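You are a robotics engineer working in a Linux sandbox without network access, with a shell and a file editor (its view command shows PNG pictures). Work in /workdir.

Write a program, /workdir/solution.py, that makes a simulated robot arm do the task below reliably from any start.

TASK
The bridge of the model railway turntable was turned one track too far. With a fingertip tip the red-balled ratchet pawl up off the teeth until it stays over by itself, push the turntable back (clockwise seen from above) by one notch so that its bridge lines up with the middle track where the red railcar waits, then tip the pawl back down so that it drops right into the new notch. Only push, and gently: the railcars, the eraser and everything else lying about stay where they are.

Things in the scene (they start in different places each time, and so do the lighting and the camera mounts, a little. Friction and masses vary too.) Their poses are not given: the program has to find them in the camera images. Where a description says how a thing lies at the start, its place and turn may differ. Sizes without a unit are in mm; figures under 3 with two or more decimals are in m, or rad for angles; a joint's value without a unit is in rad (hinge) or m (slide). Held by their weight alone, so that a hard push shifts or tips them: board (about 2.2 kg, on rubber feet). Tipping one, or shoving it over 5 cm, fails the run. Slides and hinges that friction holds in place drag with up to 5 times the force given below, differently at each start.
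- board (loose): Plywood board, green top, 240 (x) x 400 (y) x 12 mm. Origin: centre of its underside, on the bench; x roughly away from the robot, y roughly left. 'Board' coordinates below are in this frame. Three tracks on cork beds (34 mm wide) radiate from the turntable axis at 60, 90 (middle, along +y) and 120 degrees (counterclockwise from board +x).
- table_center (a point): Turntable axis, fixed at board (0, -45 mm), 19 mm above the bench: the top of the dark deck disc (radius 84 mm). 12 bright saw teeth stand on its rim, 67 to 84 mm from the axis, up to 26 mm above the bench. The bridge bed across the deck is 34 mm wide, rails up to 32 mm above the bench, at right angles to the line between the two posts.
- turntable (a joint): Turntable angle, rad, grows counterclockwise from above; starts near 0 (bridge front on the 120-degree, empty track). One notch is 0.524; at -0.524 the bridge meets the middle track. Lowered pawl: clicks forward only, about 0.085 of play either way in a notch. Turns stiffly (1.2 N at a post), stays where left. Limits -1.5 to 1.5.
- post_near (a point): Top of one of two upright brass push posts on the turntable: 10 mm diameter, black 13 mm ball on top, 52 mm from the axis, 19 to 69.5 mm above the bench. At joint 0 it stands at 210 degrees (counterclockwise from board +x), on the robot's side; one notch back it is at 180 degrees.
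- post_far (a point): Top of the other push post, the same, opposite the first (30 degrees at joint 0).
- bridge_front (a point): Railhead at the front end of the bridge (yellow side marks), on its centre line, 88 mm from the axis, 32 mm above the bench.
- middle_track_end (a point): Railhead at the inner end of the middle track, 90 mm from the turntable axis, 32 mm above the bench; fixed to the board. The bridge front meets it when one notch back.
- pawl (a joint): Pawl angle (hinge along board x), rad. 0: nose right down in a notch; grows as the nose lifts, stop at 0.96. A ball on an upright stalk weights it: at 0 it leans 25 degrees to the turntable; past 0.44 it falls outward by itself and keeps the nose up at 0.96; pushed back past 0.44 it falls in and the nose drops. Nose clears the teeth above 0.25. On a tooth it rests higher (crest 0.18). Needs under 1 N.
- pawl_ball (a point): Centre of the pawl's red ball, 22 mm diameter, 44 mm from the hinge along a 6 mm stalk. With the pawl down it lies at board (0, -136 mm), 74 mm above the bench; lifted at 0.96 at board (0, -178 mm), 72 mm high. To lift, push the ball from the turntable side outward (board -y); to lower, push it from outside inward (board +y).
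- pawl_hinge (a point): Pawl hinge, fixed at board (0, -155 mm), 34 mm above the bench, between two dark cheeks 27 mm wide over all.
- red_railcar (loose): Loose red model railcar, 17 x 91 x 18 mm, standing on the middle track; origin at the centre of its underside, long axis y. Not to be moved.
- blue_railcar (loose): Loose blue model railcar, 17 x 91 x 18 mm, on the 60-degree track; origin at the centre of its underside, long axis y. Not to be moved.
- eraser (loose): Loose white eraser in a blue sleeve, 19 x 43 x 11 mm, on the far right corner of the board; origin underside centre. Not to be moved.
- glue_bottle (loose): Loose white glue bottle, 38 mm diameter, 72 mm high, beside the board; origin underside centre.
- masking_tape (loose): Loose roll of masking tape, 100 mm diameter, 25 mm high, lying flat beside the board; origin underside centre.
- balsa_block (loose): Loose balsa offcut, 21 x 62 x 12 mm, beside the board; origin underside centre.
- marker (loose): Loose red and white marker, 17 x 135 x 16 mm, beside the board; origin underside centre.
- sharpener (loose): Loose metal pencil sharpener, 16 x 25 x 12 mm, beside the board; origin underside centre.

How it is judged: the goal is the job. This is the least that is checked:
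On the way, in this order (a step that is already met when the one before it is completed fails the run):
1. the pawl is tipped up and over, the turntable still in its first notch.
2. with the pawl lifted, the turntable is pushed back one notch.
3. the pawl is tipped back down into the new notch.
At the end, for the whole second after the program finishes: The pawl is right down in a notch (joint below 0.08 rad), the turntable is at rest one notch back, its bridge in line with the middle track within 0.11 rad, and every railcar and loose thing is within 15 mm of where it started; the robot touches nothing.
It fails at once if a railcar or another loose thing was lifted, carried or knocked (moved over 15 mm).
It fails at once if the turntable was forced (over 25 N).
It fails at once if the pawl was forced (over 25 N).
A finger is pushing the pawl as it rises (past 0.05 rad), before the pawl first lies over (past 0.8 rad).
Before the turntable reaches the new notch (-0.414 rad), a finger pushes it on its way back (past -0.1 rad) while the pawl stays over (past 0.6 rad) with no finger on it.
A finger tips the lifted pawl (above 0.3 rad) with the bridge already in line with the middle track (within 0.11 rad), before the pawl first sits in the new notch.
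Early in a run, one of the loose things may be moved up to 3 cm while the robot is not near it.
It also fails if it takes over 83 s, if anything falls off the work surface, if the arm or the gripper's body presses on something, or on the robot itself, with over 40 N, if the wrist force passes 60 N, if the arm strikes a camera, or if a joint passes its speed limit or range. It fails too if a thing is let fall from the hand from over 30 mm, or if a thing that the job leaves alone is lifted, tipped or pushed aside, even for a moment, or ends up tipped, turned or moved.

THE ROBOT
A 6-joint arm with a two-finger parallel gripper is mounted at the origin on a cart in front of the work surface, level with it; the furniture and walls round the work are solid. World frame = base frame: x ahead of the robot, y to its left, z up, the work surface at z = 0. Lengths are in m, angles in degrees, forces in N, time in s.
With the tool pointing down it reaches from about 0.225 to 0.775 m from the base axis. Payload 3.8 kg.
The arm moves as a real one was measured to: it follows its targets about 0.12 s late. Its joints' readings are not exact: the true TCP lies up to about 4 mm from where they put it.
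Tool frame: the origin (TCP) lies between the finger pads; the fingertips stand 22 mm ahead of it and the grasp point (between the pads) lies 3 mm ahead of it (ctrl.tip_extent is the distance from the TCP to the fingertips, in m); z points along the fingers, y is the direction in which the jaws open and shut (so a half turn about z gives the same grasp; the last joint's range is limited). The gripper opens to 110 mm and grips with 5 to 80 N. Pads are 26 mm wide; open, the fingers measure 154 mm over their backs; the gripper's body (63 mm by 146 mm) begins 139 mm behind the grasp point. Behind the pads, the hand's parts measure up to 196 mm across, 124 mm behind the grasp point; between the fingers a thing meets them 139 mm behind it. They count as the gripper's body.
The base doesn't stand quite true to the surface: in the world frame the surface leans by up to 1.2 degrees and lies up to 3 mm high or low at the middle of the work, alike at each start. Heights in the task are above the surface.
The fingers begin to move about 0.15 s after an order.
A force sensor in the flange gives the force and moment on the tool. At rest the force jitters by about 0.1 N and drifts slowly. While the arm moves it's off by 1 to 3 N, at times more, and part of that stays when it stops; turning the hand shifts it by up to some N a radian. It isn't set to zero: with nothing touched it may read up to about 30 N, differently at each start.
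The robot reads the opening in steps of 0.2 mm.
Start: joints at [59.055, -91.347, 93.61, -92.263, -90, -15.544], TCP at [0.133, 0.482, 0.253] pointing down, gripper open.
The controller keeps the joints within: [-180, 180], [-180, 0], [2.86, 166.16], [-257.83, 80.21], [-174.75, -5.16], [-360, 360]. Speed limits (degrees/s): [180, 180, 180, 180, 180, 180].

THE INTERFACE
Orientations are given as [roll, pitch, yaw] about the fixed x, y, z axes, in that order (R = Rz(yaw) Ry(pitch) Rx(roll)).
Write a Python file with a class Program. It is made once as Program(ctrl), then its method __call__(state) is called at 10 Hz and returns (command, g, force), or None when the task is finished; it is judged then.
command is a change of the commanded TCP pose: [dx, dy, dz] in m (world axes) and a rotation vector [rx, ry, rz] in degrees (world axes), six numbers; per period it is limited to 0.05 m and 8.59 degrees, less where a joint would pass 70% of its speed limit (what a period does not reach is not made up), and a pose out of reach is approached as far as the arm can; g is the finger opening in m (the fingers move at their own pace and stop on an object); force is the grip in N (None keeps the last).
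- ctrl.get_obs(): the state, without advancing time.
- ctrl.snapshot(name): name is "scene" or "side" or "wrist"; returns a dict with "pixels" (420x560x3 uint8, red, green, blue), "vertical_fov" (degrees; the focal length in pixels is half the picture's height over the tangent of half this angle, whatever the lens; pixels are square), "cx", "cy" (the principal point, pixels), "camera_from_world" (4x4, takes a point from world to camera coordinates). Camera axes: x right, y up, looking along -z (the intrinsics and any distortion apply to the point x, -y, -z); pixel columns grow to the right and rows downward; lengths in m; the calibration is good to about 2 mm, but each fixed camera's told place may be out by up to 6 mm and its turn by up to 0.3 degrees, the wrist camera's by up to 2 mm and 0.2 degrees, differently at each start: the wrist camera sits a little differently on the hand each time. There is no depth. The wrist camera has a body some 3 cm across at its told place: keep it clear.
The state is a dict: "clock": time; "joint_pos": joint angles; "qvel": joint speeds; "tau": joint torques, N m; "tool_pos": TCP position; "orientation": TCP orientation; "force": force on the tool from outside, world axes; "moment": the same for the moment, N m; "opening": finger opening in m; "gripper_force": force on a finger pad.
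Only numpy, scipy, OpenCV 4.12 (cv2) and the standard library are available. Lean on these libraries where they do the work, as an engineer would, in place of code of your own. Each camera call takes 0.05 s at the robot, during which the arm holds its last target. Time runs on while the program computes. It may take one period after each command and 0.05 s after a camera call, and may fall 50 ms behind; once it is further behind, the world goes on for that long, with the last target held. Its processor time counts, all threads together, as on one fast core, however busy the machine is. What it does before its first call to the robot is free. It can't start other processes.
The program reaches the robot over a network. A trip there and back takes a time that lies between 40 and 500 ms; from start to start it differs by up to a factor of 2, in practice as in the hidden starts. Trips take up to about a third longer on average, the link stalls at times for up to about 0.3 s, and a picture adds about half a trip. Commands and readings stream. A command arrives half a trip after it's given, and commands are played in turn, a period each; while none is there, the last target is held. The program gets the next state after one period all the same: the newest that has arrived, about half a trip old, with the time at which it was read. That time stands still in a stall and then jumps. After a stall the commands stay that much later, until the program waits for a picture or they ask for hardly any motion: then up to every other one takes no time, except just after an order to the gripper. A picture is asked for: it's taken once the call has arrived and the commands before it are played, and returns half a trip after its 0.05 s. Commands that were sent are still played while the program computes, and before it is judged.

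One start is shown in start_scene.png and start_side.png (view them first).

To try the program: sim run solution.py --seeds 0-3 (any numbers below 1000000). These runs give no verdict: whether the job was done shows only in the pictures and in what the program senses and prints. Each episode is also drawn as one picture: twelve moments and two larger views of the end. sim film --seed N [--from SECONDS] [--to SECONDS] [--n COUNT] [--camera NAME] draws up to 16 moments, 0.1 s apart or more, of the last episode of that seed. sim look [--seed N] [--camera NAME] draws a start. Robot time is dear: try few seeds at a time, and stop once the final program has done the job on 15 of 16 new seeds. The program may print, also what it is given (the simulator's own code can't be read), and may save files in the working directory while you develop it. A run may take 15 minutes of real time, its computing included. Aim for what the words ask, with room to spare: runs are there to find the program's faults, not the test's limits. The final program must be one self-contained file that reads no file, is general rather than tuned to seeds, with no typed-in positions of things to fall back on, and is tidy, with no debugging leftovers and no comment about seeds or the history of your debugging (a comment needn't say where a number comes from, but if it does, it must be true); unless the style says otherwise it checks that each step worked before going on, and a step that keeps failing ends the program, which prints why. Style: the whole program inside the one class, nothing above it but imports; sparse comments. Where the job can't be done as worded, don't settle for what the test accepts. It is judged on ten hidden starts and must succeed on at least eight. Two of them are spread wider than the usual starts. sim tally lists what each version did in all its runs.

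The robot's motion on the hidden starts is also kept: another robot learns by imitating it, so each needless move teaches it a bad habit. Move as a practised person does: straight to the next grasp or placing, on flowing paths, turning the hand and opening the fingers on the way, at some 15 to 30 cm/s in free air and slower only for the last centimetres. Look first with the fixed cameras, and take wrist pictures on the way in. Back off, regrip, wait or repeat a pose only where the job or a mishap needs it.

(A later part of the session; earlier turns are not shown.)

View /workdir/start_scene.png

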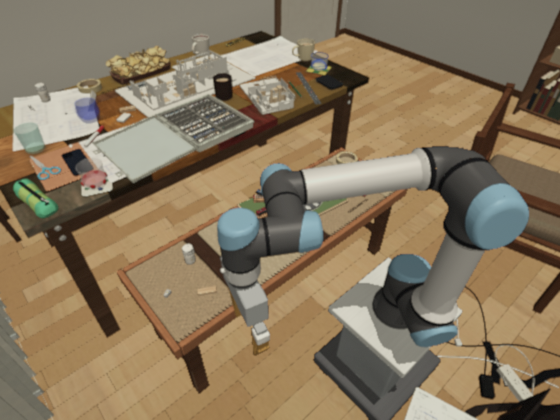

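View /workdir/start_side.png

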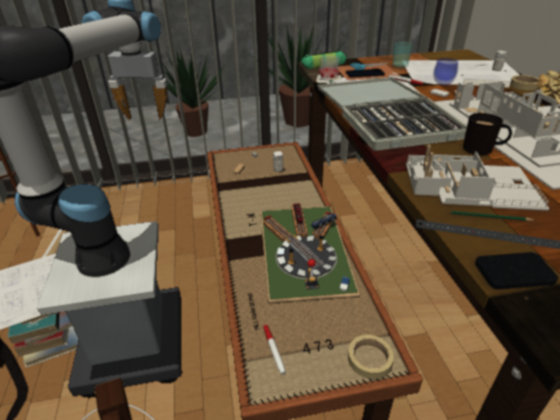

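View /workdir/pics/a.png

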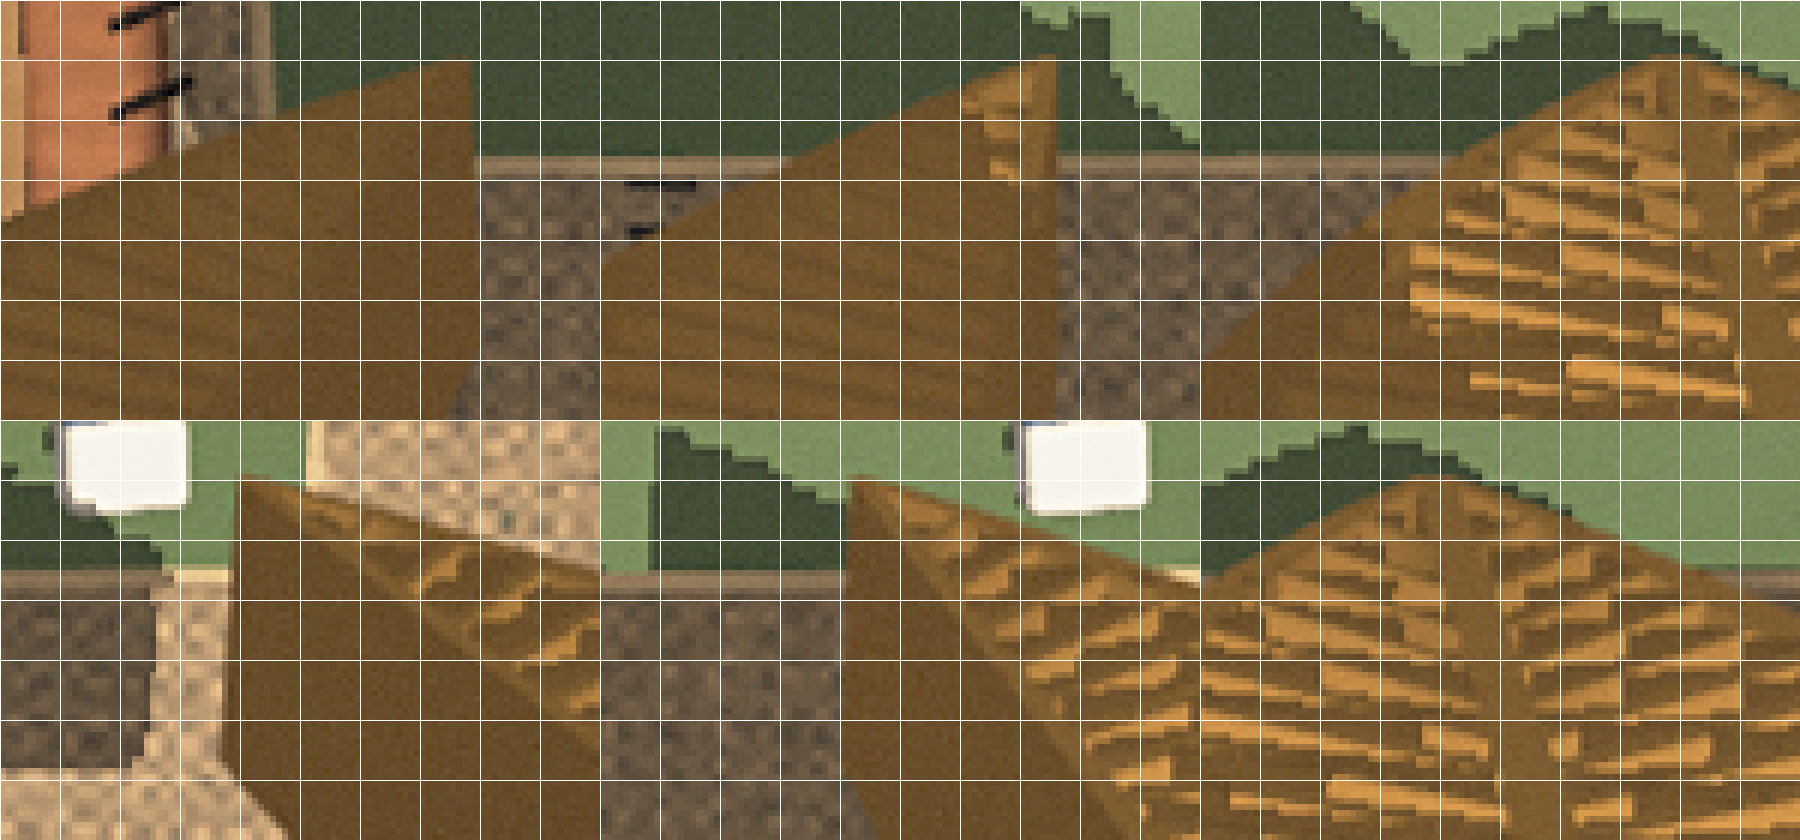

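```bash
cd /workdir; cat > solution.py <<'E'
import cv2
import numpy as np
from scipy.interpolate import BSpline
from scipy.optimize import least_squares, minimize_scalar
from scipy.spatial.transform import Rotation


class Program:
    """Lift the pawl, push the turntable back a notch, lower the pawl.

    The shut fingers push with their flat sides, the wrist camera on the board's +y side.
    Paths are those of the fingertip in the board frame, as rows of x, y, z, speed.
    """

    PERIOD = 0.1
    FAST, FREE, SLOW, ACCEL = 0.30, 0.20, 0.04, 0.6
    FORCE_LIMIT = 14.0
    TRIES = 3

    BOARD_SIZE, BOARD_TOP = np.array([0.24, 0.40]), 0.012
    AXIS_Y, NOTCH, IN_LINE = -0.045, -np.pi / 6, 0.04
    POST_ORBIT, POST_Z, POST_R, POST_ANGLE = 0.052, 0.063, 0.0065, np.radians(210)
    HINGE, STALK, LEAN, BALL_R = np.array([0, -0.155, 0.034]), 0.044, np.radians(25), 0.011
    PAWL_STOP, PAWL_OVER, PAWL_SEATED = 0.96, 0.7, 0.06
    CLEAR_Z = 0.105

    FACE, GAP = 0.012, 0.008  # tool axis to a finger's flat side; room left before a push
    TIP_IN_CAMERA = np.array([0.0168, -0.0078, -0.227])  # shut fingers' tip, nominal mount

    class Failure(Exception):
        pass

    def __init__(self, ctrl):
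        cv2.setNumThreads(1)
        self.ctrl = ctrl
        self.state = ctrl.get_obs()
        self.tip = np.array(self.state["tool_pos"]) - [0, 0, ctrl.tip_extent]
        self.hand_yaw = np.radians(self.state["orientation"][2])
        self.board = None  # x, y, z, yaw
        self.table = self.pawl = 0.0
        self.mount_error = np.zeros(3)
        self.side_error = np.zeros(2)
        self.steps = self.run()

    def __call__(self, state):
        self.state = state
        try:
            return next(self.steps), 0.0, 20.0
        except StopIteration:
            return None

    # The job

    def run(self):
        try:
            self.find_board()
            yield from self.approach()
            for _ in range(self.TRIES):
                yield from self.lift_pawl()
                yield from self.turn_table()
                yield from self.lower_pawl()
                if self.pawl < self.PAWL_SEATED and abs(self.table - self.NOTCH) < 0.08:
                    print(f"Done: turntable {self.table:.3f} rad, pawl {self.pawl:.3f} rad.")
                    return
            raise self.Failure("the pawl does not seat in the new notch")
        except self.Failure as why:
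            print(f"Stopped: {why}.")
            yield from self.withdraw()

    def approach(self):
        for height in (0.17, 0.24, 0.30):
            yield from self.move([[-0.05, -0.135, height, self.FAST]])
            picture = self.ctrl.snapshot("wrist")
            self.calibrate_wrist(picture)
            if self.locate(picture, reach=0.05):
                self.calibrate_side()
                return
        raise self.Failure("the wrist camera does not find the pawl and the posts")

    def lift_pawl(self):
        """Leaves the finger behind the near post."""
        for _ in range(self.TRIES):
            yield from self.push(self.pawl_stroke(0.0, 0.62), -1)
            yield from self.move(self.hop_to(self.post_stroke()[0], self.turn_sense(), 0.085))
            if self.pawl_from_side() > self.PAWL_OVER:
                return
        raise self.Failure("the pawl does not stay up")

    def turn_table(self):
        sense = self.turn_sense()
        for _ in range(self.TRIES + 1):
            stroke = self.post_stroke()
            if self.turn_sense() == sense:
                yield from self.move(stroke, guarded=True)
            else:
                sense = -sense
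                yield from self.push(stroke, sense, back_off=-sense)
            yield from self.settle()
            self.measure_table()
            if abs(self.table - self.NOTCH) < self.IN_LINE:
                self.last_sense = sense
                return
        raise self.Failure("the bridge does not line up with the middle track")

    def lower_pawl(self):
        back_off = -self.last_sense
        for _ in range(self.TRIES):
            yield from self.push(self.pawl_stroke(self.PAWL_STOP, 0.24), 1, back_off)
            x, y, _ = self.tip_on_board()
            yield from self.move([[x, y, 0.10, self.FREE], [x, y + 0.012, 0.135, self.FREE]])
            if not self.locate(self.ctrl.snapshot("wrist"), reach=0.015):
                if self.pawl_from_side() < self.PAWL_OVER:
                    raise self.Failure("the wrist camera cannot confirm that the pawl is seated")
            elif self.pawl < self.PAWL_OVER:
                return
            back_off = 0
        raise self.Failure("the pawl does not come down")

    def withdraw(self):
        if self.board is not None and self.tip_on_board()[2] < self.CLEAR_Z:
            x, y, _ = self.tip_on_board()
            yield from self.move([[x, y, self.CLEAR_Z + 0.03, self.FREE / 2]])
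            yield from self.settle()

    # Geometry

    @staticmethod
    def to_world(board, points):
        return Rotation.from_euler("z", board[3]).apply(points) + board[:3]

    def tip_on_board(self):
        return Rotation.from_euler("z", -self.board[3]).apply(self.tip - self.board[:3])

    def post(self, table):
        """Centre of the near post's ball; the far one is half a turn on."""
        angle = self.POST_ANGLE + table
        x, y = self.POST_ORBIT * np.array([np.cos(angle), np.sin(angle)])
        return np.array([x, self.AXIS_Y + y, self.POST_Z])

    def ball(self, pawl):
        lean = self.LEAN - pawl
        return self.HINGE + self.STALK * np.array([0, np.sin(lean), np.cos(lean)])

    def turn_sense(self):
        """Direction along board y in which the near post has to go."""
        return 1 if self.table > self.NOTCH else -1

    def post_stroke(self):
        offset = [0, -self.turn_sense() * (self.POST_R + self.FACE), -0.018]
        return [[*(self.post(angle) + offset), self.SLOW]
                for angle in np.linspace(self.table, self.NOTCH, 8)]

    def pawl_stroke(self, start, end):
        """Follows the ball's arc, higher as the nose swings up under the fingertip."""
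        side = np.sign(end - start) * (self.BALL_R + self.FACE)
        depths = np.linspace(0.011, 0.007 if end > start else 0.011, 8)
        return [[*(self.ball(angle) + [0, side, -depth]), 1.5 * self.SLOW]
                for angle, depth in zip(np.linspace(start, end, 8), depths)]

    # Motion

    def hop_to(self, contact, sense, height, back_off=0):
        """Path over the parts and down to just short of a contact made along sense * y."""
        here = self.tip_on_board()
        x, y, z, _ = contact
        y -= sense * self.GAP
        path = []
        if here[2] < height:
            if back_off:
                here = here + [0, back_off * 2 * self.GAP, 0]
                path.append([*here, self.FREE])
            path.append([*here[:2], height, self.FREE])
        return path + [[x, y - sense * 0.004, height, self.FREE],
                       [x, y - sense * 0.004, z, self.FREE / 2], [x, y, z, 2 * self.SLOW]]

    def push(self, stroke, sense, back_off=0):
        yield from self.move(self.hop_to(stroke[0], sense, self.CLEAR_Z, back_off) + stroke,
                             guarded=True)

    def move(self, path, guarded=False):
        start = self.tip
        tips = self.time_path(np.vstack([[*self.tip_on_board(), path[0][3]], path]))
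        travel = np.cumsum(np.linalg.norm(np.diff(tips, axis=0, prepend=[start]), axis=1))
        turn = self.board[3] - np.pi / 2 - self.hand_yaw
        yaws = self.hand_yaw + turn * travel / travel[-1]
        rest_force = np.array(self.state["force"])
        for done, (tip, yaw) in enumerate(zip(tips, yaws)):
            if guarded and np.linalg.norm(self.state["force"] - rest_force) > self.FORCE_LIMIT:
                for earlier in tips[:done][:-8:-1]:
                    yield self.command(earlier, self.hand_yaw)
                raise self.Failure("something resists the finger")
            yield self.command(tip, yaw)

    def time_path(self, rows):
        """World fingertip targets, one a period, along the polygon with its corners rounded."""
        degree = min(2, len(rows) - 1)
        knots = np.pad(np.linspace(0, 1, len(rows) - degree + 1), degree, mode="edge")
        curve = BSpline(knots, rows, degree)(np.linspace(0, 1, 400))
        points, speed = self.to_world(self.board, curve[:, :3]), curve[:, 3]
        legs = np.diff(points, axis=0)
        lengths = np.linalg.norm(legs, axis=1) + 1e-9
        along = np.r_[0, np.cumsum(lengths)]
        bend = np.linalg.norm(np.diff(legs / lengths[:, None], axis=0), axis=1) / lengths[1:]
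        limit = np.r_[0, np.minimum(speed[1:-1] ** 2, self.ACCEL / (bend + 1e-6)), 0]
        gain = 2 * self.ACCEL * along
        speed = np.sqrt(np.maximum(0, np.minimum(
            np.minimum.accumulate(limit - gain) + gain,
            np.minimum.accumulate((limit + gain)[::-1])[::-1] - gain)))
        times = np.r_[0, np.cumsum(2 * lengths / (speed[:-1] + speed[1:] + 1e-9))]
        ticks = np.linspace(0, times[-1], int(np.ceil(times[-1] / self.PERIOD)) + 1)[1:]
        return np.column_stack([np.interp(ticks, times, axis) for axis in points.T])

    def command(self, tip, yaw):
        step = np.r_[tip - self.tip, 0, 0, np.degrees(yaw - self.hand_yaw)]
        self.tip, self.hand_yaw = tip, yaw
        return step

    def settle(self):
        for _ in range(2):
            yield np.zeros(6)

    # Vision

    @staticmethod
    def project(picture, points):
        pose = np.asarray(picture["camera_from_world"])
        x, y, z = np.moveaxis(points @ pose[:3, :3].T + pose[:3, 3], -1, 0)
        focal = picture["pixels"].shape[0] / 2 / np.tan(np.radians(picture["vertical_fov"]) / 2)
        return np.stack([picture["cx"] - focal * x / z, picture["cy"] + focal * y / z], -1)

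    def resample(self, picture, points):
        pixels = self.project(picture, points).astype(np.float32)
        return cv2.remap(picture["pixels"], pixels, None, cv2.INTER_LINEAR,
                         borderMode=cv2.BORDER_REPLICATE)

    def find_board(self):
        """Rough pose of the green top, from the side camera's view flattened onto the bench."""
        cell = 0.004
        xs, ys = np.arange(0.1, 0.9, cell), np.arange(-0.7, 0.7, cell)
        grid = np.stack(np.broadcast_arrays(xs, ys[:, None], self.BOARD_TOP), -1)
        disc = cv2.getStructuringElement(cv2.MORPH_ELLIPSE, (21, 21))
        for _ in range(self.TRIES):
            hsv = cv2.cvtColor(self.resample(self.ctrl.snapshot("side"), grid), cv2.COLOR_RGB2HSV)
            green = cv2.medianBlur(cv2.inRange(hsv, (32, 45, 25), (75, 255, 255)), 3)
            outlines, _ = cv2.findContours(cv2.morphologyEx(green, cv2.MORPH_CLOSE, disc),
                                           cv2.RETR_EXTERNAL, cv2.CHAIN_APPROX_SIMPLE)
            for outline in sorted(outlines, key=cv2.contourArea, reverse=True):
                (u, v), size, angle = cv2.minAreaRect(outline)
                if np.all(np.abs(np.sort(size) * cell - self.BOARD_SIZE) < 0.05):
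                    angle += 90 * (size[0] > size[1])
                    yaw = np.radians((angle + 90) % 180 - 90)
                    self.board = np.array([xs[0] + u * cell, ys[0] + v * cell, 0, yaw])
                    return
        raise self.Failure("the side camera does not find the board")

    def match_outline(self, picture, guess, reach, size, inside, tint, cell=0.0003):
        """Find a shape by its edges in a true-to-scale patch that faces the camera.

        inside(x, y) draws the shape, tint(r, g, b) is higher on it than around it.
        Returns a world point on the ray through the shape's origin, or None.
        """
        camera = np.linalg.inv(picture["camera_from_world"])
        ray = (guess - camera[:3, 3]) / np.linalg.norm(guess - camera[:3, 3])
        up = np.cross(camera[:3, 0], ray)
        up /= np.linalg.norm(up)
        right = np.cross(ray, up)
        half, margin = int(size / cell) + 8, int(reach / cell)
        span = cell * np.arange(-half - margin, half + margin + 1)
        plane = guess + span[None, :, None] * right + span[:, None, None] * up
        patch = self.resample(picture, plane).astype(np.float32)
        core = span[margin:-margin]
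        shape = inside(core[None, :], core[:, None]).astype(np.float32)

        def edges(image):
            return np.dstack(np.gradient(cv2.GaussianBlur(image, (0, 0), 2)))

        seen, wanted = edges(tint(*cv2.split(patch))), edges(shape)
        seen /= np.linalg.norm(seen, axis=2, keepdims=True) + 0.02
        score = cv2.matchTemplate(seen, wanted, cv2.TM_CCORR)
        _, best, _, (u, v) = cv2.minMaxLoc(score / np.linalg.norm(wanted, axis=2).sum())
        self.last_score = best
        return plane[v + half, u + half] if best > 0.35 else None

    def find_ball(self, picture, guess, reach, radius, tint, cell=0.0003):
        found = self.match_outline(picture, guess, reach, radius,
                                   lambda x, y: np.hypot(x, y) < radius, tint, cell)
        return None if found is None else self.project(picture, found)

    @staticmethod
    def redness(r, g, b):
        return 3 * (r - g) / (r + g + 20)

    @staticmethod
    def darkness(r, g, b):
        return -np.log(r + g + b + 30)

    def find_posts(self, picture, board, table, reach):
        guesses = self.to_world(board, [self.post(table), self.post(table + np.pi)])
        found = [self.find_ball(picture, guess, reach, self.POST_R, self.darkness)
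                 for guess in guesses]
        return None if any(post is None for post in found) else np.array(found)

    def calibrate_wrist(self, picture):
        """The fingertip's place in the picture tells how the camera sits on the hand."""
        camera = np.linalg.inv(picture["camera_from_world"])
        nominal = camera[:3, :3] @ self.TIP_IN_CAMERA + camera[:3, 3]
        found = self.match_outline(
            picture, nominal, 0.005, 0.012,
            lambda x, y: y < np.minimum(0, np.minimum(0.51 * (x + 0.0016), -0.42 * (x - 0.0016))),
            self.redness)
        if found is not None:
            self.mount_error = camera[:3, :3].T @ (found - nominal)

    def corrected(self, picture):
        pose = np.array(picture["camera_from_world"])
        pose[:3, 3] += self.mount_error
        return {**picture, "camera_from_world": pose}

    def locate(self, picture, reach):
        """Board pose, turntable angle and pawl angle from the three balls in a wrist picture."""
        picture = self.corrected(picture)
        guess = self.to_world(self.board, self.ball(0))
        red = self.find_ball(picture, guess, reach, self.BALL_R, self.redness)
        if red is None:
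            return False
        shift = least_squares(lambda d: self.project(picture, guess + [*d, 0]) - red, [0, 0]).x
        board = self.board + [*shift, 0, 0]
        posts = self.find_posts(picture, board, self.table, 0.025)
        if posts is None:
            return False

        def misfit(p):
            balls = self.to_world(p[:4], [self.ball(p[5]), self.post(p[4]), self.post(p[4] + np.pi)])
            pixels = self.project(picture, balls) - np.vstack([red, posts])
            return np.r_[pixels.ravel(), (p[2] - self.board[2]) / 0.01]

        fit = least_squares(misfit, [*board, self.table, 0])
        if fit.cost > 2 or fit.x[5] < -0.15:
            return False
        self.board, (self.table, self.pawl) = fit.x[:4], fit.x[4:]
        return True

    def measure_table(self):
        for _ in range(self.TRIES):
            picture = self.corrected(self.ctrl.snapshot("wrist"))
            posts = self.find_posts(picture, self.board, self.NOTCH, 0.03)
            if posts is None:
                continue

            def misfit(p):
                balls = self.to_world(self.board + [*p[:3], 0],
                                      [self.post(p[3]), self.post(p[3] + np.pi)])
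                return np.r_[(self.project(picture, balls) - posts).ravel(), p[2] / 0.003]

            fit = least_squares(misfit, [0, 0, 0, self.NOTCH])
            if fit.cost < 3:
                self.board[:2] += fit.x[:2]
                self.table = fit.x[3]
                return
        raise self.Failure("the wrist camera does not find the posts")

    def ball_from_side(self):
        guess = self.to_world(self.board, self.ball(self.PAWL_STOP / 2))
        for _ in range(self.TRIES):
            picture = self.ctrl.snapshot("side")
            red = self.find_ball(picture, guess, 0.035, self.BALL_R, self.redness, cell=0.0008)
            if red is not None:
                return lambda pawl: red - self.project(
                    picture, self.to_world(self.board, self.ball(pawl)))
        raise self.Failure("the side camera does not find the red ball")

    def calibrate_side(self):
        self.side_error = self.ball_from_side()(self.pawl)

    def pawl_from_side(self):
        miss = self.ball_from_side()
        return minimize_scalar(lambda pawl: np.linalg.norm(miss(pawl) - self.side_error),
                               bounds=(-0.2, self.PAWL_STOP + 0.2)).x
E
cat > t.py <<'E'
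import pickle,glob,time,numpy as np
from solution import Program
np.set_printoptions(precision=4,suppress=True,linewidth=150)
class C:
    tip_extent=.022
    def __init__(s,D):s.D=D;s.k={}
    def get_obs(s):return dict(tool_pos=[.1328,.482,.253],orientation=[180,0,-105.4],force=np.zeros(3))
    def snapshot(s,n):return s.D[s.k.get(n,n)]
class P(Program):
    def match_outline(s,*a,**k):
        r=super().match_outline(*a,**k);s.sc.append(round(s.last_score,2));return r
if __name__=='__main__':
  for f in sorted(glob.glob('data/s0*')):
    p=P(C(pickle.load(open(f,'rb'))));t=time.time();p.find_board();print(p.board,time.time()-t)
  for f in sorted(glob.glob('data/p1*')):
    D=pickle.load(open(f,'rb'));c=C(D)
    for k in 'closed moving open half low low2 turned'.split():
        p=P(c);p.sc=[];p.find_board();t=time.time()
        if k in('closed','low','low2','turned'):p.calibrate_wrist(D[k]);me=p.mount_error
        p.mount_error=me
        ok=p.locate(D[k],.05);t=time.time()-t;c.k={'side':'side2'};p.calibrate_side();c.k={'side':'side3'};a=p.pawl_from_side();c.k={}
        print(k,ok,p.board,np.array([p.table,p.pawl,a]),p.mount_error*1e3,p.side_error,p.sc,round(t,3))
E
python3 t.py
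```

```text
[ 0.4903 -0.0618  0.      0.04  ] 0.030928611755371094
[0.5291 0.1767 0.     0.0208] 0.01876688003540039
[ 0.5632  0.0008  0.     -0.2111] 0.01714301109313965
[ 0.5468 -0.0993  0.      0.245 ] 0.01733541488647461
[0.4962 0.166  0.     0.0655] 0.02142643928527832
[ 0.5582  0.0974  0.     -0.226 ] 0.023603439331054688
closed True [ 0.4911 -0.064   0.004   0.0442] [ 0.0322 -0.0004  0.0397] [ 0.2992 -0.5989  0.0427] [-0.7556  0.7759] [0.76, 0.88, 0.81, 0.81, 0.87, 0.83] 0.165
moving True [ 0.4911 -0.064   0.004   0.0442] [ 0.0321 -0.0005  0.0396] [ 0.2992 -0.5989  0.0427] [-0.7554  0.7763] [0.88, 0.81, 0.81, 0.87, 0.83] 0.123
open True [ 0.4911 -0.064   0.004   0.0442] [ 0.0322 -0.0004  0.0397] [ 0.2992 -0.5989  0.0427] [-0.7556  0.7759] [0.88, 0.82, 0.81, 0.87, 0.83] 0.114
half True [ 0.4911 -0.064   0.004   0.0442] [ 0.0322 -0.0004  0.0397] [ 0.2992 -0.5989  0.0427] [-0.7556  0.7759] [0.88, 0.81, 0.81, 0.87, 0.83] 0.116
low True [ 0.4919 -0.0642  0.0044  0.0423] [ 0.0348 -0.0079  0.0327] [0. 0. 0.] [-1.0432  1.1176] [0.13, 0.56, 0.81, 0.82, 0.87, 0.83] 0.117
low2 True [ 0.4913 -0.0638  0.0044  0.0454] [ 0.0314 -0.0081 -0.0039] [ 0.2992 -0.5989  0.0427] [-0.7138  1.1123] [0.75, 0.64, 0.78, 0.82, 0.87, 0.83] 0.113
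turned True [ 0.4943 -0.0623  0.0051  0.0378] [ 0.0381 -0.0032  0.0376] [0. 0. 0.] [-1.3905  1.7055] [0.32, 0.47, 0.82, 0.84, 0.87, 0.83] 0.111
closed True [0.5236 0.1795 0.0054 0.0238] [-0.0193  0.0003  0.0529] [-1.4959 -0.6034 -0.09  ] [1.5836 2.1306] [0.73, 0.84, 0.74, 0.73, 0.85, 0.84] 0.119
moving True [0.5236 0.1795 0.0054 0.0236] [-0.0191  0.0072  0.0594] [-1.4959 -0.6034 -0.09  ] [1.5644 2.1143] [0.85, 0.74, 0.73, 0.85, 0.84] 0.09
open True [0.5236 0.1795 0.0054 0.0238] [-0.0193  0.0003  0.0529] [-1.4959 -0.6034 -0.09  ] [1.5836 2.1306] [0.84, 0.74, 0.73, 0.85, 0.84] 0.112
half True [0.5236 0.1795 0.0054 0.0238] [-0.0193  0.0003  0.0529] [-1.4959 -0.6034 -0.09  ] [1.5836 2.1306] [0.84, 0.74, 0.73, 0.85, 0.84] 0.118
low True [0.5175 0.1817 0.0039 0.022 ] [-0.0162  0.0023  0.0564] [ 4.7869 -2.6862  0.4466] [3.8477 1.8703] [0.4, 0.8, 0.75, 0.5, 0.85, 0.84] 0.123
low2 True [0.5236 0.1796 0.0061 0.024 ] [-0.0164 -0.0023 -0.0023] [-1.4959 -0.6034 -0.09  ] [1.592  2.3913] [0.71, 0.83, 0.68, 0.75, 0.85, 0.84] 0.109
turned True [0.5245 0.1837 0.0066 0.0183] [-0.0079 -0.0096  0.0452] [-4.7869 -1.8111 -0.292 ] [1.8237 3.1642] [0.4, 0.63, 0.73, 0.78, 0.85, 0.84] 0.112
```

```bash
cd /workdir; python3 - <<'E'
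s=open('solution.py').read()
s=s.replace("size, inside, tint, cell=0.0003):","size, inside, tint, least, cell=0.0003):").replace("best > 0.35","best > least").replace("< radius, tint, cell)","< radius, tint, 0.4, cell)").replace("            self.redness)\n","            self.redness, 0.55)\n")
open('solution.py','w').write(s)
E
cat > path.py <<'E'
from t import *
import cv2
class F(Program):
    def find_board(s):s.board=np.array([.5,0,0,0.]);s.ph='a'
    def calibrate_wrist(s,p):pass
    def calibrate_side(s):pass
    def locate(s,p,reach):s.pawl=0;return True
    def pawl_from_side(s):return .96
    def measure_table(s):s.table=s.NOTCH
p=F(C({'wrist':0,'side':0}));st=p.state;last=None
while (r:=p(st)) is not None:
    print((p.tip_on_board()*1e3).round(1),round(np.linalg.norm(r[0][:3])*1e3,1),round(r[0][5],1))
E
python3 path.py | cat -n | pr -3 -t -w 200
cat > mk.sh <<'E'
cat solution.py > dev.py
cat >> dev.py <<'X'
import pickle, os, time
Base=Program
class Spy:
    def __init__(s,c): s.c=c;s.tip_extent=c.tip_extent;s.pics=[]
    def get_obs(s): return s.c.get_obs()
    def snapshot(s,n):
        p=s.c.snapshot(n);s.pics.append((n,p));return p
class Program(Base):
    def __init__(s,c): s.log=[];s.sc=[];np.set_printoptions(precision=4,suppress=True,linewidth=170);super().__init__(Spy(c))
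    def match_outline(s,picture,guess,*a,**k):
        r=super().match_outline(picture,guess,*a,**k);s.sc.append(round(getattr(s,'last_score',r is not None),2));return r
    def rep(s,n,*a): print(n,round(s.state['clock'],1),s.board,'table %.3f pawl %.3f'%(s.table,s.pawl),*a,s.sc);s.sc=[]
    def find_board(s): super().find_board();s.rep('side')
    def locate(s,*a,**k): r=super().locate(*a,**k);s.rep('locate',r,s.mount_error*1e3);return r
    def measure_table(s): super().measure_table();s.rep('table')
    def pawl_from_side(s): r=super().pawl_from_side();s.rep('pawlside',round(r,2),s.side_error);return r
    def __call__(s,st):
        r=super().__call__(st);s.log.append((st,s.tip.copy(),None if s.board is None else s.board.copy()))
        if r is None:
            n='/workdir/data/r_%d_%d.pkl'%(time.time()*10%1e6,abs(s.log[0][0]['force'][0])*100);print(n)
            pickle.dump(dict(log=s.log,pics=s.ctrl.pics),open(n,'wb'))
        return r
X
E
sh mk.sh
```

```text
     1	[-365.9	 479.4	230.7] 2.9 0.1				       35  [  -8.6 -107.2  108.9] 17.8 0.0			      	  69  [-52.  -63.5  45. ] 0.0 0.0
     2	[-362.	 471.9	230. ] 8.5 0.2				       36  [  -2.2 -102.9   94.6] 16.3 0.0			      	  70  [-52.  -66.4  45.3] 2.9 0.0
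     3	[-355.6	 459.4	228.8] 14.2 0.3				       37  [   0.  -101.4   83.4] 11.5 0.0			      	  71  [-52.  -73.1  49. ] 7.7 0.0
     4	[-346.5	 441.7	227. ] 19.9 0.4				       38  [   0.  -101.6   71.8] 11.6 0.0			      	  72  [-52.  -77.9  59.2] 11.3 0.0
     5	[-334.9	 419.1	224.8] 25.6 0.6				       39  [   0.  -102.4   64.5] 7.4 0.0			      	  73  [-52.  -79.5  74. ] 14.9 0.0
     6	[-321.6	 393.3	222.2] 29.1 0.6				       40  [   0.  -104.1   62.9] 2.4 0.0			      	  74  [-51.1 -81.7  84.9] 11.1 0.0
     7	[-308.3	 367.4	219.7] 29.2 0.6				       41  [   0.  -109.8   62.9] 5.7 0.0			      	  75  [-48.2 -89.2  93.5] 11.9 0.0
     8	[-295.	 341.6	217.1] 29.2 0.6				       42  [   0.  -115.5   64.1] 5.8 0.0			      	  76  [ -42.6 -103.5  100.2] 16.8 0.0
     9	[-281.7	 315.7	214.6] 29.2 0.6				       43  [   0.  -120.7   66.6] 5.7 0.0			      	  77  [ -35.5 -121.4  103.7] 19.6 0.0
    10	[-268.4	 289.9	212. ] 29.2 0.6				       44  [   0.  -126.1   68.5] 5.7 0.0			      	  78  [ -28.4 -139.6  104.9] 19.6 0.0
    11	[-255.1	 264.	209.4] 29.2 0.6				       45  [   0.  -131.6   69.7] 5.7 0.0			      	  79  [ -21.3 -157.8  104.8] 19.6 0.0
    12	[-241.8	 238.1	206.9] 29.2 0.6				       46  [   0.  -137.3   70.2] 5.7 0.0			      	  80  [ -14.2 -175.9  103.5] 19.4 0.0
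    13	[-228.5	 212.3	204.3] 29.2 0.6				       47  [   0.  -140.    70.3] 2.7 0.0			      	  81  [	 -7.4 -193.1  100.2] 18.8 0.0
    14	[-215.2	 186.4	201.8] 29.2 0.6				       48  [  -0.2 -139.8   73.1] 2.8 0.0			      	  82  [	 -2.5 -205.5   94.6] 14.5 0.0
    15	[-202.	 160.6	199.2] 29.2 0.6				       49  [  -3.3 -137.2   79.3] 7.4 0.0			      	  83  [	 -0.3 -211.2   87.5] 9.4 0.0
    16	[-188.7	 134.7	196.7] 29.2 0.6				       50  [ -11.3 -130.4   83.7] 11.4 0.0			      	  84  [	  0. -212.   78.] 9.5 0.0
    17	[-175.4	 108.9	194.1] 29.2 0.6				       51  [ -24.2 -119.3   85. ] 17.0 0.0			      	  85  [	  0.  -211.5   66.9] 11.1 0.0
    18	[-162.1	  83.	191.6] 29.2 0.6				       52  [ -35.7 -109.5   82.4] 15.4 0.0			      	  86  [	  0.  -210.5   61.5] 5.6 0.0
    19	[-148.8	  57.1	189. ] 29.2 0.6				       53  [ -42.3 -103.9   76.5] 10.4 0.0			      	  87  [	  0.  -207.4   61.1] 3.1 0.0
    20	[-135.5	  31.3	186.4] 29.2 0.6				       54  [ -44.9 -101.6   67.4] 9.8 0.0			      	  88  [	  0.  -200.8   61.3] 6.6 0.0
    21	[-122.2	   5.4	183.9] 29.2 0.6				       55  [ -45.  -101.1   54.9] 12.6 0.0			      	  89  [	  0.  -195.3   63.4] 5.9 0.0
    22	[-108.9	 -20.4	181.3] 29.2 0.6				       56  [-45.  -99.5	 46.7] 8.3 0.0				      	  90  [	  0.  -189.7   65.3] 5.9 0.0
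    23	[-95.6 -46.3 178.8] 29.2 0.6				       57  [-45.  -97.5	 45. ] 2.6 0.0				      	  91  [	  0.  -184.    66.5] 5.9 0.0
    24	[-82.3 -72.1 176.2] 29.1 0.6				       58  [-45.1 -95.1	 45. ] 2.4 0.0				      	  92  [	  0.  -178.1   66.9] 5.9 0.0
    25	[-70.7 -94.7 174. ] 25.6 0.6				       59  [-45.2 -91.3	 45. ] 3.8 0.0				      	  93  [	  0.  -172.3   66.5] 5.9 0.0
    26	[ -61.6 -112.4	172.2] 19.9 0.4				       60  [-46.  -87.6	 45. ] 3.7 0.0				      	  94  [	  0.  -169.4   66.2] 2.9 0.0
    27	[ -55.2 -124.9	171. ] 14.2 0.3				       61  [-47.6 -84.2	 45. ] 3.8 0.0				      	  95  [	  0.  -169.4   69. ] 2.9 0.0
    28	[ -51.3 -132.4	170.3] 8.5 0.2				       62  [-49.  -80.7	 45. ] 3.8 0.0				      	  96  [	  0.  -169.1   77.6] 8.6 0.0
    29	[ -50. -135.  170.] 2.9 0.1				       63  [-50.1 -77.1	 45. ] 3.8 0.0				      	  97  [	  0.  -167.7   91.9] 14.3 0.0
    30	[ -48.1 -133.7	167.5] 3.5 0.0				       64  [-51.  -73.4	 45. ] 3.8 0.0				      	  98  [	  0.  -164.4  110.2] 18.6 0.0
    31	[ -43.8 -130.9	161.9] 7.5 0.0				       65  [-51.6 -69.7	 45. ] 3.8 0.0				      	  99  [	  0.  -160.9  124.1] 14.3 0.0
    32	[ -36.4 -125.8	151.8] 13.5 0.0				       66  [-51.9 -65.9	 45. ] 3.8 0.0				      	 100  [	  0.  -158.3  132.3] 8.6 0.0
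    33	[ -26.6 -119.3	138. ] 18.2 0.0				       67  [-52.  -63.5	 45. ] 2.4 0.0				      	 101  [	  0.  -157.4  135. ] 2.9 0.0
    34	[ -17.	-112.9	123.5] 18.5 0.0				       68  [-52.  -63.5	 45. ] 0.0 0.0				      	 102  Done: turntable -0.524 rad, pawl 0.000 rad.
```

```bash
cd /workdir; sim run dev.py --seeds 0-1
```

```text
seed 0: ran (14.51 s)
  peaks (forces smoothed over 0.04 s; joint_speed as a share of its limit): {'wrist_N': 5.56, 'joint_speed': 0.33}
  printed:
    side 0.0 [ 0.4903 -0.0619  0.      0.04  ] table 0.000 pawl 0.000 []
    locate 3.3 [ 0.4912 -0.064   0.0043  0.0439] table 0.035 pawl -0.000 True [ 0.2992 -0.5989  0.0427] [0.76, 0.88, 0.79, 0.82]
    pawlside 6.5 [ 0.4912 -0.064   0.0043  0.0439] table 0.035 pawl -0.000 0.99 [-0.7566  1.0831] [0.87, 0.86]
    table 7.9 [ 0.4914 -0.0633  0.0043  0.0439] table -0.459 pawl -0.000 [0.78, 0.82]
    table 8.7 [ 0.4911 -0.0632  0.0043  0.0439] table -0.482 pawl -0.000 [0.79, 0.82]
    table 9.4 [ 0.4911 -0.0634  0.0043  0.0439] table -0.488 pawl -0.000 [0.78, 0.81]
    locate 12.9 [ 0.4914 -0.0637  0.0044  0.0438] table -0.482 pawl -0.001 True [ 0.2992 -0.5989  0.0427] [0.87, 0.81, 0.82]
    Done: turntable -0.482 rad, pawl -0.001 rad.
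    /workdir/data/r_168599_539.pkl
seed 1: ran (12.24 s)
  peaks (forces smoothed over 0.04 s; joint_speed as a share of its limit): {'wrist_N': 9.46, 'joint_speed': 0.29}
  printed:
    side 0.0 [0.5291 0.1767 0.     0.0208] table 0.000 pawl 0.000 []
    locate 2.6 [0.5236 0.1794 0.0058 0.0229] table -0.016 pawl -0.000 True [-1.4959 -0.6034 -0.09  ] [0.71, 0.85, 0.72, 0.74]
    pawlside 5.7 [0.5236 0.1794 0.0058 0.0229] table -0.016 pawl -0.000 0.96 [1.8368 1.8746] [0.87, 0.86]
    table 7.1 [0.5237 0.1803 0.0058 0.0229] table -0.450 pawl -0.000 [0.71, 0.75]
    table 7.8 [0.5237 0.1802 0.0058 0.0229] table -0.473 pawl -0.000 [0.73, 0.75]
    table 8.6 [0.5237 0.1801 0.0058 0.0229] table -0.473 pawl -0.000 [0.73, 0.75]
    table 9.3 [0.5237 0.1801 0.0058 0.0229] table -0.476 pawl -0.000 [0.73, 0.75]
    Stopped: the bridge does not line up with the middle track.
    /workdir/data/r_168561_142.pkl
seed 0 drawn, picture: /workdir/pics/film_10_0.png
seed 1 drawn, picture: /workdir/pics/film_10_1.png
2 run
```

```bash
cd /workdir; cat > lg.py <<'E'
import pickle,sys,numpy as np,cv2
from scipy.spatial.transform import Rotation as Rot
np.set_printoptions(precision=1,suppress=True,linewidth=170)
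D=pickle.load(open(sys.argv[1],'rb'));L=D['log'];b=L[-1][2];R=Rot.from_euler('z',-b[3]);a,e=float(sys.argv[2]),float(sys.argv[3])
f0=None
for st,tip,_ in L:
    if a<=st['clock']<=e:
        if f0 is None:f0=st['force']
        print('%.2f'%st['clock'],R.apply(tip-b[:3])*1e3,R.apply(st['tool_pos']-[0,0,.022]-b[:3])*1e3,R.apply(st['force']-f0))
ims=[p['pixels'][:,:,::-1] for n,p in D['pics'] if n=='wrist']
for n,p in D['pics']:
    if n=='wrist':print(R.apply(np.linalg.inv(p['camera_from_world'])[:3,3]-b[:3])*1e3)
ims=(ims+[ims[0]*0]*6)[:6]
cv2.imwrite('pics/a.png',np.vstack([np.hstack(ims[:3]),np.hstack(ims[3:])]))
E
python3 lg.py data/r_168561_142.pkl 3.5 10;python3 lg.py data/r_168599_539.pkl 4 13
```

View /workdir/pics/a.png

```text
3.60 [  -0.4 -102.3   87.3] [ -22.7 -120.8  133.3] [0. 0. 0.]
3.70 [  -0.1 -102.2   75.6] [ -13.8 -113.5  118.7] [-0.1  0.2 -0. ]
3.78 [  -0.1 -102.8   66.1] [  -7.6 -108.4  106.7] [0.7 1.5 0.8]
3.88 [  -0.1 -104.2   62.9] [  -2.7 -104.3   94.1] [0.5 0.7 1.1]
4.00 [  -0.1 -109.    62.9] [  -0.6 -102.6   80. ] [-0.2  1.1  0. ]
4.10 [  -0.1 -115.4   63.6] [  -0.3 -102.8   70.1] [-0.2  0.9 -0.4]
4.20 [  -0.1 -120.6   66.3] [  -0.3 -104.    64.7] [-0.1  0.5  0.4]
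4.29 [  -0.1 -126.1   68.3] [  -0.2 -107.2   63.2] [-0.1  1.5  0.9]
4.40 [  -0.1 -131.9   69.6] [  -0.2 -113.1   63.5] [-0.2  1.8  1.5]
4.50 [  -0.1 -137.8   70.2] [  -0.1 -118.6   65.4] [0.4 1.4 1.8]
4.58 [  -0.1 -140.7   70.3] [  -0.1 -122.7   67. ] [0.8 1.2 1.7]
4.70 [  -0.4 -140.5   73.1] [  -0.  -129.8   69.1] [0.1 0.5 0.6]
4.80 [  -3.4 -137.9   79.4] [  -0.1 -135.5   69.9] [0.4 0.7 1.4]
4.89 [ -11.5 -130.9   83.7] [  -0.1 -139.1   70.3] [0.1 0.1 0.8]
4.98 [ -24.5 -119.7   85. ] [  -0.4 -140.2   71.9] [-0.1 -0.8  0.6]
5.10 [ -36.2 -109.6   82.5] [  -2.9 -138.3   77.2] [1.2 0.4 0.8]
5.19 [ -42.8 -103.9   76.6] [  -8.6 -133.4   81.5] [ 1.2 -0.7  2.1]
5.30 [ -45.5 -101.6   67.5] [ -20.  -123.4   84.1] [-0.1 -0.3  2. ]
5.40 [ -45.6 -101.1   54.9] [ -31.4 -113.5   82.9] [-0.7  0.2  1.4]
5.47 [-45.6 -99.5  46.7] [ -37.9 -107.9   79.8] [-0.7  1.   1.3]
5.59 [-45.6 -97.5  45. ] [ -43.5 -103.    71.2] [-0.6  1.4  1.5]
5.69 [-45.6 -95.1  45. ] [ -45.  -101.5   60.4] [-0.3  0.2  0.4]
6.03 [-45.8 -91.4  45. ] [-45.6 -97.6  45.1] [-0.6  0.5  0.8]
6.12 [-46.4 -87.8  45. ] [-45.6 -97.2  45. ] [-0.4  0.4  1. ]
6.22 [-48.  -84.5  45. ] [-45.6 -95.5  45. ] [-0.5  0.5  1.4]
6.33 [-49.3 -81.   45. ] [-45.8 -92.1  45. ] [-0.4  0.5  0.6]
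6.42 [-50.4 -77.5  45. ] [-46.4 -88.5  45. ] [0.6 0.9 1.2]
6.53 [-51.2 -73.9  45. ] [-47.5 -85.8  45.1] [ 0.9 -6.3  0.6]
6.62 [-51.7 -70.2  45. ] [-48.9 -83.   45. ] [-1.9 -6.6  1.3]
6.72 [-52.  -66.6  45. ] [-50.1 -79.9  44.9] [-3.8 -7.8  2. ]
6.83 [-52.1 -64.2  45. ] [-51.1 -76.1  44.9] [-3.3 -6.1  1.3]
6.92 [-52.1 -64.2  45. ] [-51.7 -72.6  44.9] [-3.5 -5.7  0.4]
7.03 [-52.1 -64.2  45. ] [-52.2 -68.7  44.8] [-2.1 -3.5  0.7]
7.12 [-51.9 -66.5  45. ] [-52.5 -66.   44.8] [-4.7 -5.   1.6]
7.45 [-51.9 -65.8  45. ] [-52.7 -64.9  44.7] [-5.  -5.6  1.3]
7.56 [-51.9 -63.3  45. ] [-52.6 -65.1  44.7] [-4.4 -4.5  1. ]
7.66 [-51.9 -63.3  45. ] [-52.2 -66.   44.8] [-2.  -1.9  0.9]
7.76 [-51.9 -63.3  45. ] [-52.1 -65.7  44.9] [-1.5 -3.   0.9]
7.84 [-51.9 -65.3  45. ] [-52.2 -64.8  44.9] [-2.5 -4.4  0.8]
8.17 [-51.9 -65.3  45. ] [-52.2 -63.9  44.8] [-2.5 -5.1  1.1]
8.27 [-52.  -63.4  45. ] [-52.2 -64.2  44.8] [-2.6 -3.6  0.7]
8.37 [-52.  -63.4  45. ] [-52.1 -65.   44.9] [-1.4 -1.4  1.3]
8.47 [-52.  -63.4  45. ] [-52.  -65.1  44.9] [-0.7 -0.9  0.8]
8.57 [-51.9 -65.4  45. ] [-52.1 -64.4  44.9] [-1.3 -3.2  0.6]
8.89 [-51.9 -65.5  45. ] [-52.1 -64.   44.9] [-1.1 -4.8  0.8]
9.00 [-52.  -63.5  45. ] [-52.  -64.4  44.9] [-1.1 -3.2  0.8]
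9.10 [-52.  -63.5  45. ] [-52.  -65.1  45. ] [-0.7 -0.8  0.7]
9.20 [-52.  -63.5  45. ] [-52.  -65.1  45. ] [-0.4 -0.6  1.1]
9.28 [-52.  -63.5  47.8] [-52.  -64.5  45. ] [-0.6 -2.2  0.7]
9.62 [-52.  -63.5  56.1] [-52.  -64.1  44.9] [-0.8 -3.9  0.8]
9.71 [-52.  -63.5  65.8] [-52.1 -64.1  45.1] [-0.5 -3.8 -0.4]
9.82 [-52.  -63.5  75.5] [-52.4 -64.1  47.4] [-1.  -3.8 -2.4]
9.91 [-52.  -63.5  85.2] [-52.4 -64.1  53.2] [-1.5 -4.1 -2.9]
[-64.7 -69.2 388.4]
[-69.3   0.2 268.4]
[-69.    1.1 268.5]
[-68.9   1.1 268.6]
[-69.    1.  268.6]
4.07 [ -24.6 -116.5  131.8] [ -49.9 -132.   163.9] [0. 0. 0.]
4.16 [ -14.3 -110.2  116.9] [ -46.5 -130.   159.8] [-0.  -1.4 -0.5]
4.27 [  -5.6 -104.9  101.7] [ -38.9 -125.5  150.5] [ 0.3 -1.1 -0.4]
4.37 [  -0.7 -101.9   88.2] [ -29.1 -119.6  138. ] [-0.3  0.1 -1.5]
4.47 [  -0.2 -101.7   76.6] [ -18.8 -113.3  123.5] [ 0.8  0.8 -1.6]
4.57 [  -0.2 -102.3   66.6] [  -9.7 -107.6  108.6] [ 1.8  0.4 -1.9]
4.67 [  -0.2 -103.6   62.8] [  -3.4 -103.7   94.4] [ 1.3 -0.3 -2.2]
4.77 [  -0.2 -108.1   62.8] [  -0.9 -102.1   82. ] [ 0.2 -0.7 -1.4]
4.87 [  -0.2 -114.6   63.5] [  -0.4 -102.1   71.4] [ 0.7 -0.5 -1.9]
4.96 [  -0.2 -119.9   66.1] [  -0.3 -103.    65.6] [ 0.6  0.5 -2. ]
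5.07 [  -0.2 -125.5   68.2] [  -0.3 -106.4   63.2] [ 0.9  0.1 -2. ]
5.15 [  -0.2 -131.3   69.6] [  -0.3 -110.8   63.2] [-0.5 -0.1 -2.2]
5.26 [  -0.2 -137.3   70.1] [  -0.2 -116.9   64.9] [ 0.9  0.3 -0.7]
5.34 [  -0.2 -140.3   70.2] [  -0.2 -121.5   66.7] [ 0.6  1.  -1. ]
5.47 [  -0.4 -140.1   73. ] [  -0.1 -128.7   68.9] [ 0.3  0.6 -1. ]
5.57 [  -3.4 -137.6   79.2] [  -0.2 -134.5   69.8] [ 0.3 -0.6 -1. ]
5.65 [ -11.2 -131.    83.7] [  -0.2 -138.    70.1] [ 0.2 -0.2 -1.3]
5.77 [ -23.9 -120.4   84.9] [  -0.5 -139.7   71.9] [ 1.3 -0.4 -2.1]
5.87 [ -35.3 -110.9   82.3] [  -2.3 -138.5   76.2] [ 2.  -1.1 -1.3]
5.97 [ -41.6 -105.5   76.4] [  -7.8 -133.9   81.1] [ 2.4 -1.1  0.1]
6.07 [ -44.2 -103.3   67.2] [ -17.7 -125.6   83.9] [ 1.3  0.4 -0.3]
6.16 [ -44.3 -102.9   54.7] [ -28.1 -116.8   83.5] [-0.3  0.6 -0.4]
6.27 [ -44.3 -101.3   46.6] [ -37.5 -108.9   79.2] [-0.7  0.  -0.8]
6.36 [-44.3 -99.3  44.9] [ -41.9 -105.2   72.5] [ 0.3 -0.  -0.5]
6.47 [-44.3 -96.6  44.9] [ -43.7 -103.4   61.1] [-0.3 -0.4 -1.3]
6.82 [-44.6 -92.7  44.9] [-44.4 -99.3  45. ] [ 0.6  0.2 -1.6]
6.91 [-45.6 -88.9  44.9] [-44.3 -99.2  45. ] [ 0.2  0.1 -1.2]
7.00 [-47.4 -85.4  44.9] [-44.3 -97.8  45. ] [ 0.4 -0.  -1.4]
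7.12 [-48.9 -81.8  44.9] [-44.5 -94.3  44.9] [ 0.6  0.2 -1. ]
7.22 [-50.2 -78.   44.9] [-45.3 -90.6  44.9] [ 0.9  0.4 -1.5]
7.32 [-51.1 -74.2  44.9] [-46.7 -87.3  45. ] [ 0.8 -3.8 -2.5]
7.41 [-51.8 -70.3  44.9] [-48.3 -84.2  45. ] [-1.7 -4.9 -2.1]
7.51 [-52.1 -66.3  44.9] [-49.7 -80.6  45. ] [-1.3 -4.  -1.6]
7.62 [-52.2 -63.7  44.9] [-50.8 -76.3  45. ] [ 0.2 -1.8 -1.8]
7.71 [-52.2 -63.7  44.9] [-51.5 -72.8  45. ] [-1.6 -3.9 -1.6]
7.80 [-52.2 -63.7  44.9] [-52.2 -69.2  44.9] [-3.1 -3.6 -1. ]
7.91 [-51.9 -65.8  44.9] [-52.6 -65.7  44.9] [-3.  -2.8 -0.9]
8.26 [-51.9 -65.4  44.9] [-52.6 -64.1  44.9] [-2.4 -3.2 -1.1]
8.37 [-52.  -63.1  44.9] [-52.6 -64.2  44.8] [-2.5 -3.  -1.5]
8.46 [-52.  -63.1  44.9] [-52.2 -65.   44.9] [-0.1 -1.  -1.2]
8.57 [-52.  -63.1  44.9] [-52.  -65.3  44.9] [ 0.8 -0.6 -1.4]
8.66 [-52.2 -64.6  44.9] [-52.  -64.3  45. ] [ 0.  -3.6 -1.9]
8.99 [-52.3 -64.5  44.9] [-52.1 -63.4  45. ] [-0.2 -2.6 -1.5]
9.10 [-52.3 -62.9  44.9] [-52.1 -63.5  45. ] [-0.2 -2.  -1.5]
9.20 [-52.3 -62.9  44.9] [-52.2 -64.1  44.9] [ 0.5 -0.8 -1.3]
9.30 [-52.3 -62.9  44.9] [-52.3 -64.3  44.9] [ 0.7 -0.6 -1. ]
9.39 [-52.3 -65.8  45.2] [-52.3 -63.7  45. ] [ 0.5 -1.1 -1.3]
9.78 [-52.3 -72.5  48.9] [-52.3 -63.2  45. ] [ 0.5 -2.8 -1.6]
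9.88 [-52.3 -77.4  59.1] [-52.3 -63.4  45. ] [ 0.5 -2.3 -2. ]
9.98 [-52.3 -78.9  73.9] [-52.4 -65.   45.2] [ 0.3  0.6 -2. ]
10.08 [-51.4 -81.1  84.8] [-52.4 -69.7  47.8] [ 1.   0.9 -2.5]
10.19 [-48.5 -88.7  93.5] [-52.4 -75.2  56.2] [ 0.4  0.5 -2.2]
10.29 [ -42.9 -103.   100.2] [-52.2 -78.2  68.7] [ 0.7 -0.2 -1. ]
10.38 [ -35.8 -120.9  103.7] [-51.5 -80.5  79.6] [ 0.1  0.9 -1.6]
10.49 [ -28.7 -139.1  104.9] [-49.  -86.8  90. ] [ 0.3  0.6 -1.3]
10.59 [ -21.6 -157.4  104.7] [-44.3 -98.6  97.5] [ 0.6  1.2 -0.4]
10.68 [ -14.5 -175.4  103.4] [ -39.1 -111.9  101.6] [0.6 0.1 0.1]
10.78 [  -7.7 -192.7  100.2] [ -31.6 -131.1  104.2] [-0.4 -0.6 -0.8]
10.87 [  -2.8 -205.2   94.6] [ -25.7 -146.1  104.8] [-0.4 -0.6 -1.2]
10.99 [  -0.6 -210.9   87.4] [ -16.9 -168.7  103.9] [ 0.7  0.1 -1.4]
11.08 [  -0.3 -211.7   78. ] [ -10.7 -184.7  101.5] [ 0.8 -1.2 -2. ]
11.19 [  -0.3 -211.2   66.9] [  -4.8 -199.9   96.4] [ 0.2 -0.3 -1.4]
11.29 [  -0.3 -210.2   61.4] [  -1.8 -207.9   90.1] [ 0.2 -1.2 -1.1]
11.39 [  -0.3 -207.1   61. ] [  -0.6 -210.8   82.4] [ 0.9 -0.4 -0.7]
11.48 [  -0.3 -200.5   61.2] [  -0.3 -211.3   73.5] [ 0.6 -0.2 -2.5]
11.59 [  -0.3 -195.    63.3] [  -0.4 -210.5   64.9] [ 0.6  0.  -1.5]
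11.69 [  -0.3 -189.4   65.3] [  -0.4 -208.3   61.7] [ 0.5 -1.2 -1. ]
11.79 [  -0.3 -183.7   66.5] [  -0.4 -203.6   61.3] [ 0.9 -0.5 -2. ]
11.88 [  -0.3 -177.8   66.9] [  -0.3 -198.8   62.1] [ 0.5 -0.7 -1.7]
11.98 [  -0.3 -172.    66.5] [  -0.2 -193.    64.2] [ 0.8 -1.8 -0.5]
12.09 [  -0.3 -169.1   66.1] [  -0.2 -186.8   65.9] [ 1.2 -0.7 -0.8]
12.19 [  -0.3 -169.1   68.9] [  -0.2 -180.9   66.6] [ 0.8 -0.8 -1.4]
12.29 [  -0.3 -168.8   77.5] [  -0.3 -175.2   66.7] [ 0.5  0.4 -1.4]
12.39 [  -0.3 -167.4   91.8] [  -0.3 -171.    66.4] [ 0.3  0.4 -1.8]
12.49 [  -0.3 -164.1  110.1] [  -0.4 -169.3   67.9] [ 1.1  0.4 -2.1]
12.57 [  -0.3 -160.6  124. ] [  -0.4 -168.9   72.4] [ 0.9  0.6 -2.2]
12.69 [  -0.3 -158.   132.2] [  -0.4 -167.9   84.9] [ 0.3 -0.5 -2.5]
12.79 [  -0.3 -157.1  134.9] [  -0.2 -165.7  100.7] [ 0.2  0.3 -1.7]
12.88 [  -0.3 -157.1  134.9] [  -0.1 -163.1  113.8] [ 0.2  0.1 -0.9]
[-70.  -63.2 389.7]
[-69.4   0.8 268.6]
[-69.    1.5 268.6]
[-69.3   1.8 268.7]
[-17.2 -93.8 353.9]
```

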